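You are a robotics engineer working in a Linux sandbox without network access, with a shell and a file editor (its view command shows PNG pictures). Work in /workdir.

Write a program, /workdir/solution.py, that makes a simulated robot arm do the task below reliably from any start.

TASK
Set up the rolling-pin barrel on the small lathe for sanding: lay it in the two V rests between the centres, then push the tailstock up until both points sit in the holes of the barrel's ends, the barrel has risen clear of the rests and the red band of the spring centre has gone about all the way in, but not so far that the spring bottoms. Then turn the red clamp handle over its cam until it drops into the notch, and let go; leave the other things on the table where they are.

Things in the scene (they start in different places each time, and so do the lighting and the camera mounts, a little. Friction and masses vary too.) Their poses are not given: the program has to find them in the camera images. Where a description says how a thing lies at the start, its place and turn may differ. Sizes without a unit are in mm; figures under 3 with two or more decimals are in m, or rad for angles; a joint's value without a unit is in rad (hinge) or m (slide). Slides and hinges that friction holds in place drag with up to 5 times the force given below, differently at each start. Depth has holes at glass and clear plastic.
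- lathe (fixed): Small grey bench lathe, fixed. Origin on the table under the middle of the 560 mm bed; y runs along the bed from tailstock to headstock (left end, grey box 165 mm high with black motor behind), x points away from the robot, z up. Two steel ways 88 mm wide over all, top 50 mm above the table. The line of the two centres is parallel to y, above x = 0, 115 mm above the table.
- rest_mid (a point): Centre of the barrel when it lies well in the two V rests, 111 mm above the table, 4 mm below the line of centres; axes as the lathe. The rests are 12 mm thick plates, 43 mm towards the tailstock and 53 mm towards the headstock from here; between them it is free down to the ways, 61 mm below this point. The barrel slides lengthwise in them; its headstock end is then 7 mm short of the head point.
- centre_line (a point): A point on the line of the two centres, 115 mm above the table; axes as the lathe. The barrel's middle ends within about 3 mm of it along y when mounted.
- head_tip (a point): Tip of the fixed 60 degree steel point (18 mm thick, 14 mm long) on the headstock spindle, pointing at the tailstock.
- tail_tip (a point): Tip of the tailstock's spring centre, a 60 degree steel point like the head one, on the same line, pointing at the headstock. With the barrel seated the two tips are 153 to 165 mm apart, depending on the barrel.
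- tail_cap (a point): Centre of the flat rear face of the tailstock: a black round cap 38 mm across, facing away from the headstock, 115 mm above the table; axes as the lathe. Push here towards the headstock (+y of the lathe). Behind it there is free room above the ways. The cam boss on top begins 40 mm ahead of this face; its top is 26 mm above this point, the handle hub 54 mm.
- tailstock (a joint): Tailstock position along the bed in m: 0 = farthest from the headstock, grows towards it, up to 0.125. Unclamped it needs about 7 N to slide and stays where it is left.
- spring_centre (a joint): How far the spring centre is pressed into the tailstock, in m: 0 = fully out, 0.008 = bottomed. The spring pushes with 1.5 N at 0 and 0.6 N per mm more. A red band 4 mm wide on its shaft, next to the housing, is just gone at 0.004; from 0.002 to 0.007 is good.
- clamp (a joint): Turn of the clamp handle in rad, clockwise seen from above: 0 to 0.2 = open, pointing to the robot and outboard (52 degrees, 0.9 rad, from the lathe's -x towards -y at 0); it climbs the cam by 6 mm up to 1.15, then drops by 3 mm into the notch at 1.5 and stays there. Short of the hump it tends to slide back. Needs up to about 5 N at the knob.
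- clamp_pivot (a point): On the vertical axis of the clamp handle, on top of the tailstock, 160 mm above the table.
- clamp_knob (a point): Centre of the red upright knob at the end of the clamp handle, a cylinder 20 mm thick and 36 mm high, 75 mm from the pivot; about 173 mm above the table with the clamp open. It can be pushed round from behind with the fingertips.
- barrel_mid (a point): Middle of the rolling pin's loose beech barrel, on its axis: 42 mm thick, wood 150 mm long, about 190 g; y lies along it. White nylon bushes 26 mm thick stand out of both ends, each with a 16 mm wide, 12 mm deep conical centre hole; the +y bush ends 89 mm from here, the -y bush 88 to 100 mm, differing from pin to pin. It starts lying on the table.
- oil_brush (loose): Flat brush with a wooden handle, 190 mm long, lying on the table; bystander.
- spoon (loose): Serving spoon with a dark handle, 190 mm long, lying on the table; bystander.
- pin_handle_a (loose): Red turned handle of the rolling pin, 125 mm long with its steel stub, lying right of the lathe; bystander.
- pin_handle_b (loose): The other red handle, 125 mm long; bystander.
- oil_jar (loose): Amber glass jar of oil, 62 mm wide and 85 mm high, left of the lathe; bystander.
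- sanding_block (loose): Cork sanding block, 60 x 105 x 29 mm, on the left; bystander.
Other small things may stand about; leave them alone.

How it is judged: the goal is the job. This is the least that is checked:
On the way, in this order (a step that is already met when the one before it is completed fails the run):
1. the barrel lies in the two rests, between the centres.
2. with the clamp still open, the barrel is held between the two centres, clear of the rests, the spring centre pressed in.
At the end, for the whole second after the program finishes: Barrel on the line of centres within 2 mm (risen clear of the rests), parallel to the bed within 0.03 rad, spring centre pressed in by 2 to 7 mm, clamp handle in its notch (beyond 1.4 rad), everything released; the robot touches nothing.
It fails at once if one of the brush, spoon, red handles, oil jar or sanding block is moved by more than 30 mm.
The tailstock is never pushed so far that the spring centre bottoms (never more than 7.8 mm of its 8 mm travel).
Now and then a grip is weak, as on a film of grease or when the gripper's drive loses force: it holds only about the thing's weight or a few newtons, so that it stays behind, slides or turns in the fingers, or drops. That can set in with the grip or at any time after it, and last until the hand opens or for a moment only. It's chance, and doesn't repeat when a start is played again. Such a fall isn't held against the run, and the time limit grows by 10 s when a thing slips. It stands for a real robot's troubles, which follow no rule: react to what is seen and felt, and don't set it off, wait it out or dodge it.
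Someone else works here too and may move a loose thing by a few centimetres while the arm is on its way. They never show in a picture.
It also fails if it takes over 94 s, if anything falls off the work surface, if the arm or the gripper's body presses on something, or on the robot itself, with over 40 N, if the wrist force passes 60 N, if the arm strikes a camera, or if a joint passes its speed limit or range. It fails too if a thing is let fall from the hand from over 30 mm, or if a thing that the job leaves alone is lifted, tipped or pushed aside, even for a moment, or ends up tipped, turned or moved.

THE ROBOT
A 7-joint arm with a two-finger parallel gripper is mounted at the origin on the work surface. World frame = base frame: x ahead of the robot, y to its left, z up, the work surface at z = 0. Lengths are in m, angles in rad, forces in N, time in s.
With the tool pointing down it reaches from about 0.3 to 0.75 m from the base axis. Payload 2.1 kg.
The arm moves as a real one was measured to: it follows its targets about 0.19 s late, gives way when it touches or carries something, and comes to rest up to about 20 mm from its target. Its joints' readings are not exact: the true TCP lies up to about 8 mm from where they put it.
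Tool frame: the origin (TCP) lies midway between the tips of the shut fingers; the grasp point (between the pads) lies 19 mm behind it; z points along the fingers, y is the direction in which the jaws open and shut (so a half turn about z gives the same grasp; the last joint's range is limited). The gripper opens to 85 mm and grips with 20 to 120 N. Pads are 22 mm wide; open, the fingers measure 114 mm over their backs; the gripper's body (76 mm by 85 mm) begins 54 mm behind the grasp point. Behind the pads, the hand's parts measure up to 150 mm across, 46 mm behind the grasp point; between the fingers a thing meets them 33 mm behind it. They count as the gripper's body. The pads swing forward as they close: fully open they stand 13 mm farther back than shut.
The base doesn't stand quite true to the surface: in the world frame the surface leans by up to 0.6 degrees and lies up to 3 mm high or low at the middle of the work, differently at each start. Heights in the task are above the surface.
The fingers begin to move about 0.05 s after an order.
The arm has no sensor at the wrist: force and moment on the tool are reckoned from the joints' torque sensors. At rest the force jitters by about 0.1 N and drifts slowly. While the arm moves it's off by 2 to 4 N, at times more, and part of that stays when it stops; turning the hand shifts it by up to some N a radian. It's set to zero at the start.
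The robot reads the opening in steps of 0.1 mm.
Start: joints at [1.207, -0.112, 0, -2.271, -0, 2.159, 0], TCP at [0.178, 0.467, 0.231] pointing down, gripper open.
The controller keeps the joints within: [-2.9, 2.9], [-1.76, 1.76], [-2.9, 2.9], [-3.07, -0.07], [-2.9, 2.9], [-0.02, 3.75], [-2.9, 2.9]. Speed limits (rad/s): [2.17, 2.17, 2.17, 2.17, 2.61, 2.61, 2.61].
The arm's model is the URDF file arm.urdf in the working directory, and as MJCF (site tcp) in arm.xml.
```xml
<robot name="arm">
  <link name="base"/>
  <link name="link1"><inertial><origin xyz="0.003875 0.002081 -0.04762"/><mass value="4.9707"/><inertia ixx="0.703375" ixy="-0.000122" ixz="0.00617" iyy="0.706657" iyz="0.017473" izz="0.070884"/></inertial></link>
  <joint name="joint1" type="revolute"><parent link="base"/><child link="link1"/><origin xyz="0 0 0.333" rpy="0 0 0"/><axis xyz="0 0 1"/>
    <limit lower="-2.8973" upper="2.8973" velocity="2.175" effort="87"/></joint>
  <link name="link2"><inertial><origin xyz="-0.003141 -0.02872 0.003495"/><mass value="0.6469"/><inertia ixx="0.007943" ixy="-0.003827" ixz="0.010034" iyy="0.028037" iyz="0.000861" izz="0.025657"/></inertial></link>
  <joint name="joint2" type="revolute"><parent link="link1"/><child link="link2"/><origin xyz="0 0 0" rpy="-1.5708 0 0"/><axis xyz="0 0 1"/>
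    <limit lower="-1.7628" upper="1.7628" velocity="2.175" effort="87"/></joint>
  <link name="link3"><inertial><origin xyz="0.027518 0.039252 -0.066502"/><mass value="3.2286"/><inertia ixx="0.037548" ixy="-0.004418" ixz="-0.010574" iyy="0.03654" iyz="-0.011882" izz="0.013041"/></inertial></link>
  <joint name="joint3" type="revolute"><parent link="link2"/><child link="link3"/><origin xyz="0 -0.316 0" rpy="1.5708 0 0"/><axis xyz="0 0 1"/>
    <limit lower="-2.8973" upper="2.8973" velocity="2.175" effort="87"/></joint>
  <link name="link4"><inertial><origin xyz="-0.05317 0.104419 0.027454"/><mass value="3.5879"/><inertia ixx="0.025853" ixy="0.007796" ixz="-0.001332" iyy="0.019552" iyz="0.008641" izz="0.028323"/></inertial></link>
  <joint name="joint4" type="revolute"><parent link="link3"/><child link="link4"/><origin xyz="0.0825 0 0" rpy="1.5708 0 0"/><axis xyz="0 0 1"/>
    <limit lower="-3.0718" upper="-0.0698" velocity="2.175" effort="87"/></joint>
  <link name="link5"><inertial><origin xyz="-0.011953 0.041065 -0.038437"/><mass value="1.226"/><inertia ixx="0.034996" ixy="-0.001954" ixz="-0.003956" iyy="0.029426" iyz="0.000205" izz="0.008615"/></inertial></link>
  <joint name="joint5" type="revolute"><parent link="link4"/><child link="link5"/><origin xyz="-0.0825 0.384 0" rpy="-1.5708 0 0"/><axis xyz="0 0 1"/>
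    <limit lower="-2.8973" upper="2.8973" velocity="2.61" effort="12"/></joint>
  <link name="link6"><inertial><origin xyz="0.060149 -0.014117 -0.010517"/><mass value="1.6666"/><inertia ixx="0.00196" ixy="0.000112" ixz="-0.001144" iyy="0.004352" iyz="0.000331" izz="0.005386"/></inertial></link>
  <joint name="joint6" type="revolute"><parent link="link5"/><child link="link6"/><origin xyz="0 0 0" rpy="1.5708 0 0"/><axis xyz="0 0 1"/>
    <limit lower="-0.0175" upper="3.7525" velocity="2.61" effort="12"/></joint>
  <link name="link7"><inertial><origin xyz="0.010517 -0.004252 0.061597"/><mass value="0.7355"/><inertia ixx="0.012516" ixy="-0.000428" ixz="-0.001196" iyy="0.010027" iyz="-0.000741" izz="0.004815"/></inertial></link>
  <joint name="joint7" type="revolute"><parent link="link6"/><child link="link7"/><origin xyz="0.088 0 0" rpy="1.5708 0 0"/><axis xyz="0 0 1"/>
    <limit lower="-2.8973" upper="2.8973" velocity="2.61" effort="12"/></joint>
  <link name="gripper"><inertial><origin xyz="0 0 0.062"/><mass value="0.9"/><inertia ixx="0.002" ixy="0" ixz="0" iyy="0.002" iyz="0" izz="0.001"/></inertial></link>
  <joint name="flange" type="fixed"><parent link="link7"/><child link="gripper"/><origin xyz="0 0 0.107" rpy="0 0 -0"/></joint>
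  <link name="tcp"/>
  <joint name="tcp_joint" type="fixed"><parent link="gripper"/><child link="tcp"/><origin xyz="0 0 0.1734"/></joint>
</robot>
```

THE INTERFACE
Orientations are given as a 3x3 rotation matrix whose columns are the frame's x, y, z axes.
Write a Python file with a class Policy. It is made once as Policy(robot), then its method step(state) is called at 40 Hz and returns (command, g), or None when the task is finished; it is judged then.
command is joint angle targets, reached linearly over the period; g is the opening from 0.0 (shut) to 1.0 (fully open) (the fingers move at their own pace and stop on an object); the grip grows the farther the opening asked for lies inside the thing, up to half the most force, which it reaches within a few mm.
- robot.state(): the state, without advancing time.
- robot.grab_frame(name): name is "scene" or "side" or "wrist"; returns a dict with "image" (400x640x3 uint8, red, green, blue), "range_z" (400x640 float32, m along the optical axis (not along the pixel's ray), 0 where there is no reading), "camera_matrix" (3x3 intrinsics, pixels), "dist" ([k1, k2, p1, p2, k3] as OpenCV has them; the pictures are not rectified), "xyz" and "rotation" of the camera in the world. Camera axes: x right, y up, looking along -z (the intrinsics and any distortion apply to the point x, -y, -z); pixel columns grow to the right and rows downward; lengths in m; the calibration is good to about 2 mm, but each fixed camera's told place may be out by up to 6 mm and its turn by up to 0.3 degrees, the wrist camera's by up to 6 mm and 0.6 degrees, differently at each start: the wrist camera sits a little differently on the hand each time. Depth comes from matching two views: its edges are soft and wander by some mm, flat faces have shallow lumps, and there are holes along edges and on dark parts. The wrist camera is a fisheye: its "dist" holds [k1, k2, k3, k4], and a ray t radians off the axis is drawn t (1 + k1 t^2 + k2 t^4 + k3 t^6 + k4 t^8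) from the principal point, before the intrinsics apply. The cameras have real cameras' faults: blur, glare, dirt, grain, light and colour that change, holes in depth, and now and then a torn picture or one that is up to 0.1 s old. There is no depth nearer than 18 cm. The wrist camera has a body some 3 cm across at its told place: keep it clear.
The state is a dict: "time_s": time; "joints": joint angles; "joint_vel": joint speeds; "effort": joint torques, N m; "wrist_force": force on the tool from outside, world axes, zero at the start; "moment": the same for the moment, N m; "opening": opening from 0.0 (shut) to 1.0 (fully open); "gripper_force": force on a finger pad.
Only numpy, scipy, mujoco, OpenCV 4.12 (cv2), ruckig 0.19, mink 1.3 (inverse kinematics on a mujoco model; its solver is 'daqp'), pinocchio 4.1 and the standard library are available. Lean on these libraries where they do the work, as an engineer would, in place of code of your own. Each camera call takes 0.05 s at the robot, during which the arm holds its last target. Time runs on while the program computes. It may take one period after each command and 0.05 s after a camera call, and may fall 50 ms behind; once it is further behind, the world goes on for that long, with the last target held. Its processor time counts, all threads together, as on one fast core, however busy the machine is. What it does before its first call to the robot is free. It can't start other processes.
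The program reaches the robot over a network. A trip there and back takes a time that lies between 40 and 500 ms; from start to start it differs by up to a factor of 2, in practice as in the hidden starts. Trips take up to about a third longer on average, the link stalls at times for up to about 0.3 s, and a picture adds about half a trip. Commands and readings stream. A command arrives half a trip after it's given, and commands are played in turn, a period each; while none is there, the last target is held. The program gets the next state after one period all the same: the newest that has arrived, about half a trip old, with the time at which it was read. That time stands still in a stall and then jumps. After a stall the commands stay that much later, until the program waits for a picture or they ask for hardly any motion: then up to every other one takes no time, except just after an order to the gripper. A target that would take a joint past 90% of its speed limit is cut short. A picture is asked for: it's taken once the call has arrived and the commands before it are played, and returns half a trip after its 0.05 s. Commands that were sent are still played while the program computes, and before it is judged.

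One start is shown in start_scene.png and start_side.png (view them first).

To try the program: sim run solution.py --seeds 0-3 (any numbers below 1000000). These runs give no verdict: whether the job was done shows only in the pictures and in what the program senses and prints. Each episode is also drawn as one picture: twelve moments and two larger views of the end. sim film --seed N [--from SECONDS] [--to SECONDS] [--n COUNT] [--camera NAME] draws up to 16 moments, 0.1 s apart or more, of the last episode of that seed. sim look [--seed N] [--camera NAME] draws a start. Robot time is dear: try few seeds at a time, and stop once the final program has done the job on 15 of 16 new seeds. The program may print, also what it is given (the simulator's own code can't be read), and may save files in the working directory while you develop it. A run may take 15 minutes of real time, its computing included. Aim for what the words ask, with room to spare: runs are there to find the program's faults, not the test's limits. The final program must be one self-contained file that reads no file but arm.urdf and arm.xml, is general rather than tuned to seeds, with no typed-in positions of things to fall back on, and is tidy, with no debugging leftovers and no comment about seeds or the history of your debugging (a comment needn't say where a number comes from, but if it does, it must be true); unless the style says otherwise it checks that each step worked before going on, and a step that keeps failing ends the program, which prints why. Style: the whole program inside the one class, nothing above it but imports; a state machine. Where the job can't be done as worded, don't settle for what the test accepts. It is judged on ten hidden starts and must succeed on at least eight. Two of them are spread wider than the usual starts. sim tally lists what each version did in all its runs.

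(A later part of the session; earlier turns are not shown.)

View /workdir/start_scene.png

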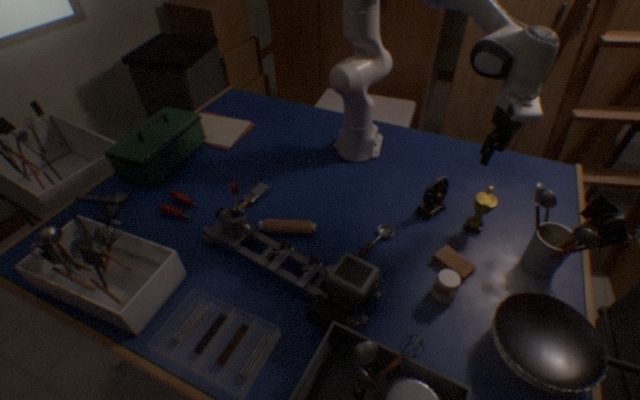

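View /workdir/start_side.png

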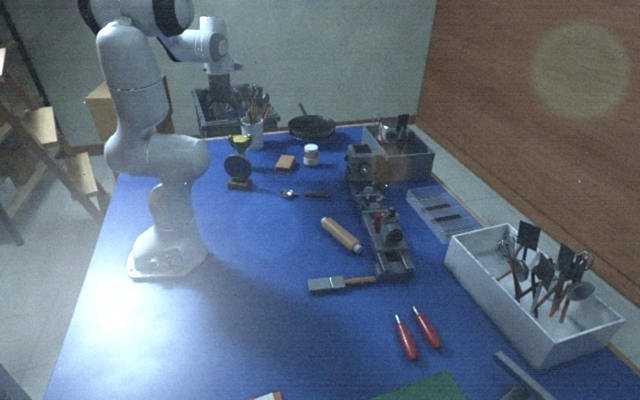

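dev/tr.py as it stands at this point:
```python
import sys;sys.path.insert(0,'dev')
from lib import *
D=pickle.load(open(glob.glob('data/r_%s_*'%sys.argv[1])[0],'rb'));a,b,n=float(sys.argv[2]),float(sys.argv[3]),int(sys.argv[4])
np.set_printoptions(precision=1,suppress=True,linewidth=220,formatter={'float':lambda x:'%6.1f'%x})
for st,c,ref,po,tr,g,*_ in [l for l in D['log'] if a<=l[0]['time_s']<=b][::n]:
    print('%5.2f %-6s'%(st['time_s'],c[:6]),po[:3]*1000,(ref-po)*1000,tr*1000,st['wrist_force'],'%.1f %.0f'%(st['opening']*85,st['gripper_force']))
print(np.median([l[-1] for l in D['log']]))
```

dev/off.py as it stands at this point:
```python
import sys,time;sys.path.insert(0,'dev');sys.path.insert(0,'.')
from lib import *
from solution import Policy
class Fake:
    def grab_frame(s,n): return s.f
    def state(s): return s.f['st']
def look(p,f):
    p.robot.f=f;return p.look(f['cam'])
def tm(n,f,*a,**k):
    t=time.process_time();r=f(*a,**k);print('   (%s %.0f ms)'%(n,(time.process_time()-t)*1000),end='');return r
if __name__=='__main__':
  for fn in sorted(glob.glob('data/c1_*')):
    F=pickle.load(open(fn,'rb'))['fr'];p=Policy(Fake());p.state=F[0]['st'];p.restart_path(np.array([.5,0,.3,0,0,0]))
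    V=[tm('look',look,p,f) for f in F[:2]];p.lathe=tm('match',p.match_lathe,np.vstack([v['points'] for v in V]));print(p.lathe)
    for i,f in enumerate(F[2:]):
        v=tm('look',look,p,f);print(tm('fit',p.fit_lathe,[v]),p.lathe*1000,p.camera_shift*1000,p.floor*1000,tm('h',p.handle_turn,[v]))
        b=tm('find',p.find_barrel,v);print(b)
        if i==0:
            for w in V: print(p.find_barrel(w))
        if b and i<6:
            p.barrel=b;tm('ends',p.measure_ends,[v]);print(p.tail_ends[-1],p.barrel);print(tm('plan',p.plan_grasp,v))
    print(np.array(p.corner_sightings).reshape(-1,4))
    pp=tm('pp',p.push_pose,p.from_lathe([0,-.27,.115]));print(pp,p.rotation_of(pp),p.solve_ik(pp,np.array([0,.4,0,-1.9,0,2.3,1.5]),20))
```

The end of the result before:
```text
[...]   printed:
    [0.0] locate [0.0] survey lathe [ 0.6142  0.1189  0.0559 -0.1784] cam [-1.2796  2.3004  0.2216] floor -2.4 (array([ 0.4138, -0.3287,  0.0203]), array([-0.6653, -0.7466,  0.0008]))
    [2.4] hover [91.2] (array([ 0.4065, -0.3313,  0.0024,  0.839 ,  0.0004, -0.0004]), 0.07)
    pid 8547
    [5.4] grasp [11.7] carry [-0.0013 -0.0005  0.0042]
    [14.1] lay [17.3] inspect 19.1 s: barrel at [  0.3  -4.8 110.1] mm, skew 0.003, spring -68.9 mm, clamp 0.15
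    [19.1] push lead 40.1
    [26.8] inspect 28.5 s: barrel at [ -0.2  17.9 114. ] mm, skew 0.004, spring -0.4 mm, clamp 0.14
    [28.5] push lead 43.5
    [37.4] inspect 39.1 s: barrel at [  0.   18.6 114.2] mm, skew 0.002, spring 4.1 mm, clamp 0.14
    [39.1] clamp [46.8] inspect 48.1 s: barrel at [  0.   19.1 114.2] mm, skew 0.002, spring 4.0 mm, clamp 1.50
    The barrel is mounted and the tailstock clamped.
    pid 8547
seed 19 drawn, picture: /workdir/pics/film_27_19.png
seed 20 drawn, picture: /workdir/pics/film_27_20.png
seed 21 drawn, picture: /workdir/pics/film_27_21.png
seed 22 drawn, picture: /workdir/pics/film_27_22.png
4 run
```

```bash
cd /workdir; python dev/tr.py 8546 7.9 10.2 3; python dev/tr.py 8543 21.5 26.2 6;  cat > dev/ov.py <<'E'
import sys;sys.path.insert(0,'dev')
from off import *
for fn in sorted(glob.glob('data/f_*_000.pkl')):
    pid=fn.split('_')[1];D=pickle.load(open(glob.glob('data/r_%s_*'%pid)[0],'rb'));p=Policy.__new__(Policy);E=D['ev'];i=[k for k,e in enumerate(E) if e[0]=='push'][0]
    p.__dict__.update(E[i-1][3]);cap=p.from_lathe([0,p.lathe[3]+p.CAP,.115]);ax=p.bed_axis();s0=p.spring_at(p.lathe[3]);go=(E[i][3]['pushed_to']-cap)@ax;cs=p.camera_shift
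    p.__dict__.update(E[i+1][3]);print(pid,'reckoned %.1f seen %.1f'%((s0+go)*1000,p.spring_at(p.lathe[3])*1000),cs*1000,E[1][3]['camera_shift']*1000)
E
python dev/ov.py; sim film --seed 21 --from 8 --to 10.2 --n 8 --camera side
```

```text
 7.91 grasp  [ 422.2  316.7   51.8] [  -1.4    0.8  -23.9   -0.6    0.5    1.0] [   0.3   -1.4    0.0   -1.9   -2.9    0.7] [   0.9   -0.2    0.4] 85.0 0
 7.98 grasp  [ 422.2  316.7   46.1] [  -1.3    0.8  -24.3   -0.6    0.2    1.2] [   0.2   -1.3    0.1   -2.0   -2.9    0.8] [   0.4   -0.1    0.8] 85.0 0
 8.07 grasp  [ 422.1  316.6   39.3] [  -1.2    0.9  -23.5   -0.5    0.1    1.2] [   0.1   -1.2    0.1   -2.1   -2.9    0.9] [   1.3   -0.9    0.8] 85.0 0
 8.13 grasp  [ 421.8  316.6   33.7] [  -0.9    0.9  -23.9   -0.5    0.1    1.1] [  -0.1   -1.1    0.1   -2.1   -2.9    1.1] [  -0.2   -0.1    1.4] 85.0 0
 8.20 grasp  [ 421.4  316.6   28.1] [  -0.5    0.9  -23.3   -0.5    0.2    0.9] [  -0.1   -1.0    0.1   -2.2   -2.9    1.2] [   0.2   -0.1    0.9] 85.0 0
 8.28 grasp  [ 420.9  316.9   21.3] [  -0.0    0.6  -18.5   -0.8    0.4    0.5] [  -0.1   -0.9    0.1   -2.3   -2.8    1.2] [   0.9   -0.3    0.9] 85.0 0
 8.37 grasp  [ 420.8  317.5   14.7] [   0.0    0.1  -12.1   -0.9    0.4    0.3] [  -0.1   -0.9   -0.0   -2.4   -2.8    1.3] [   0.3   -1.6    1.2] 85.0 0
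 8.44 grasp  [ 420.9  317.9    9.0] [  -0.1   -0.4   -6.4   -1.0    0.4    0.2] [  -0.1   -0.9    0.1   -2.5   -2.7    1.3] [   0.9   -1.0    0.4] 85.0 0
 8.52 grasp  [ 421.0  318.2    4.6] [  -0.2   -0.7   -2.0   -1.0    0.5   -0.1] [  -0.1   -1.0    0.1   -2.5   -2.7    1.3] [   1.8    0.3    0.3] 85.0 0
 8.59 grasp  [ 421.1  318.3    2.6] [  -0.3   -0.8   -0.1   -1.1    0.9   -0.6] [  -0.1   -1.0    0.1   -2.5   -2.7    1.3] [   0.6   -1.0    0.6] 85.0 0
 8.66 grasp  [ 421.3  318.4    2.2] [  -0.5   -0.9    0.4   -1.0    1.0   -0.8] [  -0.1   -1.0    0.1   -2.5   -2.7    1.3] [   1.1   -1.0    0.5] 85.0 0
 8.74 grasp  [ 421.5  318.6    2.3] [  -0.7   -1.1    0.2   -1.0    0.7   -0.4] [  -0.1   -1.0    0.1   -2.5   -2.7    1.3] [   0.6   -1.2    0.2] 81.6 0
 8.81 grasp  [ 421.6  318.7    2.4] [  -0.7   -1.1    0.2   -1.0    0.7   -0.3] [  -0.1   -1.0    0.1   -2.5   -2.7    1.3] [   0.6   -1.4    0.6] 72.8 0
 8.88 grasp  [ 421.6  318.7    2.4] [  -0.7   -1.1    0.2   -1.0    0.7   -0.3] [  -0.1   -1.0    0.1   -2.5   -2.7    1.3] [   0.7   -1.4    0.5] 62.3 0
 8.97 grasp  [ 421.6  318.7    2.4] [  -0.7   -1.1    0.2   -1.0    0.7   -0.3] [  -0.1   -1.0    0.1   -2.5   -2.7    1.3] [   0.6   -1.3    0.5] 50.2 0
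 9.04 grasp  [ 421.8  318.8    2.7] [  -1.0   -1.3   -0.1   -1.0    0.2    0.3] [  -0.1   -1.0    0.1   -2.5   -2.7    1.3] [   0.7   -0.7    0.3] 40.3 61
 9.12 grasp  [ 422.2  319.2    3.0] [  -1.3   -1.7   -0.4   -1.1   -0.3    1.0] [  -0.2   -1.0    0.1   -2.6   -2.7    1.4] [   0.4   -0.6   -1.3] 40.3 61
 9.19 grasp  [ 422.0  319.1    2.7] [  -1.2   -1.6    0.9   -1.2    0.0    0.5] [  -0.3   -1.2    0.1   -2.7   -2.7    1.4] [   1.3   -0.1    2.1] 40.3 61
 9.26 grasp  [ 422.0  319.1    2.7] [  -1.2   -1.6    5.3   -1.1   -0.0    0.6] [  -0.5   -1.4    0.1   -2.8   -2.7    1.5] [   1.4   -0.0    1.4] 40.3 61
 9.33 grasp  [ 422.0  319.1    2.7] [  -1.1   -1.6   15.0   -1.1    0.0    0.5] [  -0.6   -1.6    0.1   -3.0   -2.7    1.5] [   1.7   -0.0   -0.8] 40.7 43
 9.41 grasp  [ 422.0  319.1    2.7] [  -1.1   -1.6   29.9   -1.1    0.0    0.5] [  -0.7   -1.7    0.1   -3.1   -2.7    1.6] [   1.7    0.0   -0.6] 40.8 35
 9.49 grasp  [ 422.5  319.5    3.9] [  -1.6   -2.0   46.6   -1.1   -1.2    2.1] [  -0.9   -1.9    0.1   -3.2   -2.8    1.8] [   1.5    0.4   -1.9] 40.8 35
 9.57 grasp  [ 422.2  319.2    9.0] [  -1.3   -1.7   60.3   -1.2   -0.2    1.0] [  -1.1   -2.2    0.0   -3.4   -2.9    2.0] [   1.0    0.2   -3.9] 40.8 33
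 9.64 grasp  [ 421.8  318.8   19.6] [  -0.9   -1.3   68.4   -1.2    1.8   -1.4] [  -1.2   -2.3   -0.1   -3.5   -2.8    1.9] [   0.7   -0.3   -4.4] 40.8 31
 9.72 grasp  [ 421.9  318.8   35.6] [  -0.9   -1.3   71.2   -1.1    2.8   -2.4] [  -1.3   -2.5   -0.1   -3.6   -2.5    1.7] [   0.9   -0.2   -3.9] 40.8 27
 9.78 grasp  [ 422.1  319.0   52.5] [  -1.1   -1.4   73.0   -0.6    2.9   -2.7] [  -1.4   -2.6    0.0   -3.7   -2.1    1.4] [  -0.2   -0.3   -1.6] 40.6 18
 9.87 grasp  [ 422.1  319.0   75.7] [  -1.1   -1.5   68.5    0.7    1.1   -1.3] [  -1.5   -2.8    0.0   -3.7   -1.9    1.1] [   0.6    0.1   -1.1] 27.8 0
 9.94 grasp  [ 421.8  318.9   96.8] [  -0.8   -1.4   66.2    1.6   -0.8    0.3] [  -1.6   -3.0   -0.2   -3.5   -2.0    1.1] [   0.1    0.2   -0.9] 15.9 0
10.02 grasp  [ 421.6  318.8  117.6] [  -0.6   -1.3   64.1    2.1   -2.0    1.4] [  -1.7   -3.1    0.1   -3.3   -2.1    1.2] [   2.0   -0.1    0.5] 3.9 0
10.09 grasp  [ 421.3  318.6  137.6] [  -0.3   -1.1   61.5    2.3   -3.0    2.4] [  -1.8   -3.2    0.2   -3.1   -2.4    1.5] [   1.3   -0.8    1.1] 3.7 0
10.17 grasp  [ 420.4  318.0  156.2] [   0.6   -0.4   56.7    2.3   -2.5    1.8] [  -1.8   -3.3    0.4   -2.8   -2.8    1.7] [   0.9   -1.0   -0.4] 14.8 0
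0.0011318899999999132
21.50 push   [ 568.0 -172.2  163.0] [  -2.0    1.4  -28.5    8.3    2.2    1.5] [   0.2    2.1    0.0   -3.1    5.6    3.0] [   3.2   -5.0   -0.4] 0.0 0
21.66 push   [ 567.6 -170.8  137.6] [  -1.6   -0.1  -22.8    5.9    2.3   -0.2] [  -0.2    2.2   -0.0   -1.6    6.2    3.1] [   1.9   -5.1   -1.2] 0.0 0
21.81 push   [ 566.9 -170.6  116.0] [  -0.9   -0.2   -6.4    4.4    1.3   -0.8] [  -0.5    2.1    0.1   -0.5    6.6    2.9] [   2.2   -5.2   -0.6] 0.0 0
21.95 push   [ 566.4 -170.7  106.7] [  -0.5    5.5    2.8    3.6   -0.3   -1.6] [  -0.5    2.1    0.1   -0.3    6.6    2.9] [   2.1   -6.3   -0.7] 0.0 0
22.11 push   [ 567.0 -169.8  106.4] [  -1.2   11.3    3.2    3.6   -1.6   -0.5] [  -0.5    2.1    0.1   -0.3    6.6    2.9] [   2.3   -6.4    0.1] 0.0 0
22.26 push   [ 567.9 -164.9  106.9] [  -2.1    9.2    2.7    1.5   -2.3    0.8] [  -0.5    2.1    0.1   -0.3    6.6    2.9] [   2.0   -6.3   -1.6] 0.0 0
22.41 push   [ 567.9 -157.2  107.8] [  -2.2    7.3    1.7   -2.6   -4.5   -1.5] [  -0.5    2.1    0.1   -0.3    6.6    2.9] [   2.7   -7.5   -1.1] 0.0 0
22.56 push   [ 567.7 -150.1  108.4] [  -2.1    7.2    1.2   -4.6   -7.3   -3.9] [  -0.5    2.1    0.1   -0.3    6.6    2.9] [   2.8   -5.7   -0.4] 0.0 0
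22.70 push   [ 567.8 -149.7  108.4] [  -2.3   10.6    1.2   -1.7   -0.2    2.6] [  -0.5    2.1    0.1   -0.3    6.6    2.9] [   3.8   -9.7   -1.1] -0.0 2
22.86 push   [ 567.9 -149.5  108.5] [  -2.3   11.5    1.1    0.7    7.8    8.5] [  -0.5    2.1    0.1   -0.3    6.6    2.9] [   2.9  -13.7   -1.6] -0.0 4
23.01 push   [ 567.9 -149.3  108.5] [  -2.3   11.8    1.0    2.2   12.4   11.9] [  -0.5    2.1    0.1   -0.3    6.6    2.9] [   2.9  -15.9   -1.0] -0.0 5
23.16 push   [ 567.8 -149.1  108.5] [  -2.3   11.9    1.0    2.7   14.2   12.9] [  -0.5    2.1    0.1   -0.3    6.6    2.9] [   3.4  -18.3   -1.2] -0.0 6
23.30 push   [ 567.8 -147.8  108.5] [  -2.3   11.2    1.0    2.8   12.6   12.8] [  -0.5    2.1    0.1   -0.3    6.6    2.9] [   2.4  -18.9   -0.9] -0.0 6
23.46 push   [ 567.8 -143.2  108.5] [  -2.3    9.5    1.1    1.9    7.8   10.8] [  -0.5    2.1    0.1   -0.3    6.6    2.9] [   1.8  -19.4   -0.5] -0.0 6
23.58 push   [ 567.8 -138.2  108.4] [  -2.3    9.1    1.2    0.6    3.3    7.9] [  -0.5    2.1    0.1   -0.3    6.6    2.9] [   2.5  -19.7   -0.9] -0.0 6
23.58 push   [ 567.8 -138.2  108.4] [  -2.4   11.2    1.2    0.6    3.3    7.9] [  -0.5    2.1    0.1   -0.3    6.6    2.9] [   2.5  -19.7   -0.9] -0.0 6
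23.91 push   [ 567.6 -125.9  108.3] [  -2.3    7.1    1.3   -2.8   -6.5   -0.4] [  -0.5    2.1    0.1   -0.3    6.6    2.9] [   3.2  -18.0   -2.2] -0.0 6
24.06 push   [ 567.6 -124.4  108.3] [  -2.4   10.0    1.3   -2.6   -7.4   -0.6] [  -0.5    2.1    0.1   -0.3    6.6    2.9] [   3.0  -18.0   -1.9] -0.0 6
24.21 push   [ 567.6 -123.9  108.3] [  -2.5   11.1    1.3   -1.6   -5.9    1.4] [  -0.5    2.1    0.1   -0.3    6.6    2.9] [   3.2  -19.2   -1.4] -0.0 6
24.36 push   [ 567.6 -120.5  108.3] [  -2.5    9.8    1.3   -0.7   -3.6    3.4] [  -0.5    2.1    0.1   -0.3    6.6    2.9] [   2.6  -19.5   -1.9] -0.0 6
24.51 push   [ 567.5 -113.9  108.2] [  -2.4    8.0    1.3   -1.5   -4.8    1.8] [  -0.5    2.1    0.1   -0.3    6.6    2.9] [   3.2  -18.1   -2.1] -0.0 6
24.66 push   [ 567.5 -106.7  108.1] [  -2.5    7.3    1.4   -3.1  -10.1   -2.0] [  -0.5    2.1    0.1   -0.3    6.6    2.9] [   4.0  -18.6   -2.4] -0.0 6
24.81 push   [ 567.4 -100.5  108.1] [  -2.5    7.7    1.5   -4.3  -15.4   -4.9] [  -0.5    2.1    0.1   -0.3    6.6    2.9] [   3.1  -19.2   -2.1] -0.0 7
24.96 push   [ 567.4  -94.9  108.0] [  -2.6    7.9    1.5   -4.6  -18.1   -5.8] [  -0.5    2.1    0.1   -0.3    6.6    2.9] [   3.3  -19.2   -2.3] -0.0 7
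25.11 push   [ 567.3  -88.6  108.0] [  -2.6    7.6    1.6   -4.7  -18.5   -6.1] [  -0.5    2.1    0.1   -0.3    6.6    2.9] [   3.5  -19.5   -3.2] -0.0 7
25.26 push   [ 567.3  -83.0  108.0] [  -2.6    2.8    1.6   -4.8  -15.9   -5.6] [  -0.5    2.1    0.1   -0.3    6.6    2.9] [   4.5  -18.9   -1.8] -0.0 7
25.41 push   [ 567.3  -78.5  107.9] [  -2.6   -2.2    1.6   -4.3  -13.3   -4.1] [  -0.5    2.1    0.1   -0.3    6.6    2.9] [   2.9  -20.1   -3.0] -0.0 7
25.56 push   [ 567.3  -75.3  107.9] [  -2.4  -13.3    1.6   -3.7   -9.9   -2.2] [  -0.5    2.1    0.1   -0.3    6.6    2.9] [   3.9  -20.4   -2.3] -0.0 7
25.71 push   [ 567.3  -75.9  107.9] [  -2.3  -19.9    1.7   -1.8   -6.9    0.7] [  -0.5    2.1    0.1   -0.3    6.6    2.9] [   4.6   -9.0   -3.5] -0.0 1
25.86 push   [ 565.9  -81.7  108.3] [  -0.9  -14.3    1.3   -1.5   -4.9   -2.8] [  -0.5    2.1    0.1   -0.3    6.6    2.9] [   2.5   -4.6   -1.7] 0.0 0
26.00 push   [ 565.5  -92.2  109.2] [  -0.5   -3.8    3.8    0.3   -1.1   -2.6] [  -0.7    2.1    0.3   -0.5    6.1    2.1] [   2.5   -5.5   -2.3] 0.0 0
26.15 push   [ 565.3  -96.2  109.2] [  -0.4    0.2   24.9    2.6   -0.8   -0.2] [  -0.8    2.1    0.3   -0.1    5.9    1.9] [   2.2   -5.2   -0.9] 0.0 0
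0.0008684460000001337
14807 reckoned -0.6 seen -1.3 [0.9911 1.5643 3.55  ] [0.7953 1.7824 3.2106]
14808 reckoned -1.3 seen -2.4 [ 1.718   1.8468 -3.2865] [ 2.8635  0.6757 -1.2301]
14810 reckoned 3.3 seen 1.2 [-3.776   2.4376  1.1358] [-3.7631  2.4474  1.0992]
19915 reckoned -3.7 seen -5.9 [ 5.0219  3.2646 -0.797 ] [ 5.1075  3.3295 -0.8096]
19916 reckoned 0.6 seen -0.2 [0.7124 3.1566 5.9535] [0.5159 3.3365 5.64  ]
23275 reckoned -3.4 seen -4.0 [-2.8351 -2.1848 -0.7915] [-3.024  -2.0233 -1.1459]
26456 reckoned -3.4 seen -3.8 [2.8679 1.0363 5.1931] [2.4811 0.8614 4.4185]
26459 reckoned 1.1 seen 0.0 [0.7591 4.4779 4.4141] [0.6004 4.6731 4.0333]
26460 reckoned -0.6 seen -0.1 [-1.9299  2.6968  2.5944] [-2.0879  2.908   2.1855]
26461 reckoned -1.4 seen -1.3 [-3.6707  3.2144  0.7631] [-3.6715  3.2199  0.7534]
2736 reckoned -3.6 seen -3.7 [-2.5576  0.155   4.2191] [-2.5239  0.1457  4.13  ]
4682 reckoned -3.3 seen -5.2 [3.6944 0.8064 3.7915] [ 1.1479 -1.148  -0.8909]
6466 reckoned -3.9 seen -4.7 [-2.4532  2.1258  5.536 ] [-2.4461  2.1437  5.537 ]
8543 reckoned 1.3 seen 1.3 [0.9644 1.5767 3.5723] [1.2319 2.0139 3.967 ]
8545 reckoned -2.1 seen -3.2 [-0.3932 -1.4534  2.2471] [-0.4231 -1.76    2.2067]
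8546 reckoned -3.5 seen -4.5 [2.518  2.1558 2.8986] [2.9637 2.3709 3.6022]
8547 reckoned -0.4 seen -0.4 [-1.2994  2.2792  0.2556] [-1.2796  2.3004  0.2216]
907 reckoned -1.8 seen -3.4 [ 1.333  -3.74    4.6297] [ 1.367  -3.4501  4.629 ]
picture: /workdir/pics/part_2_21.png
```

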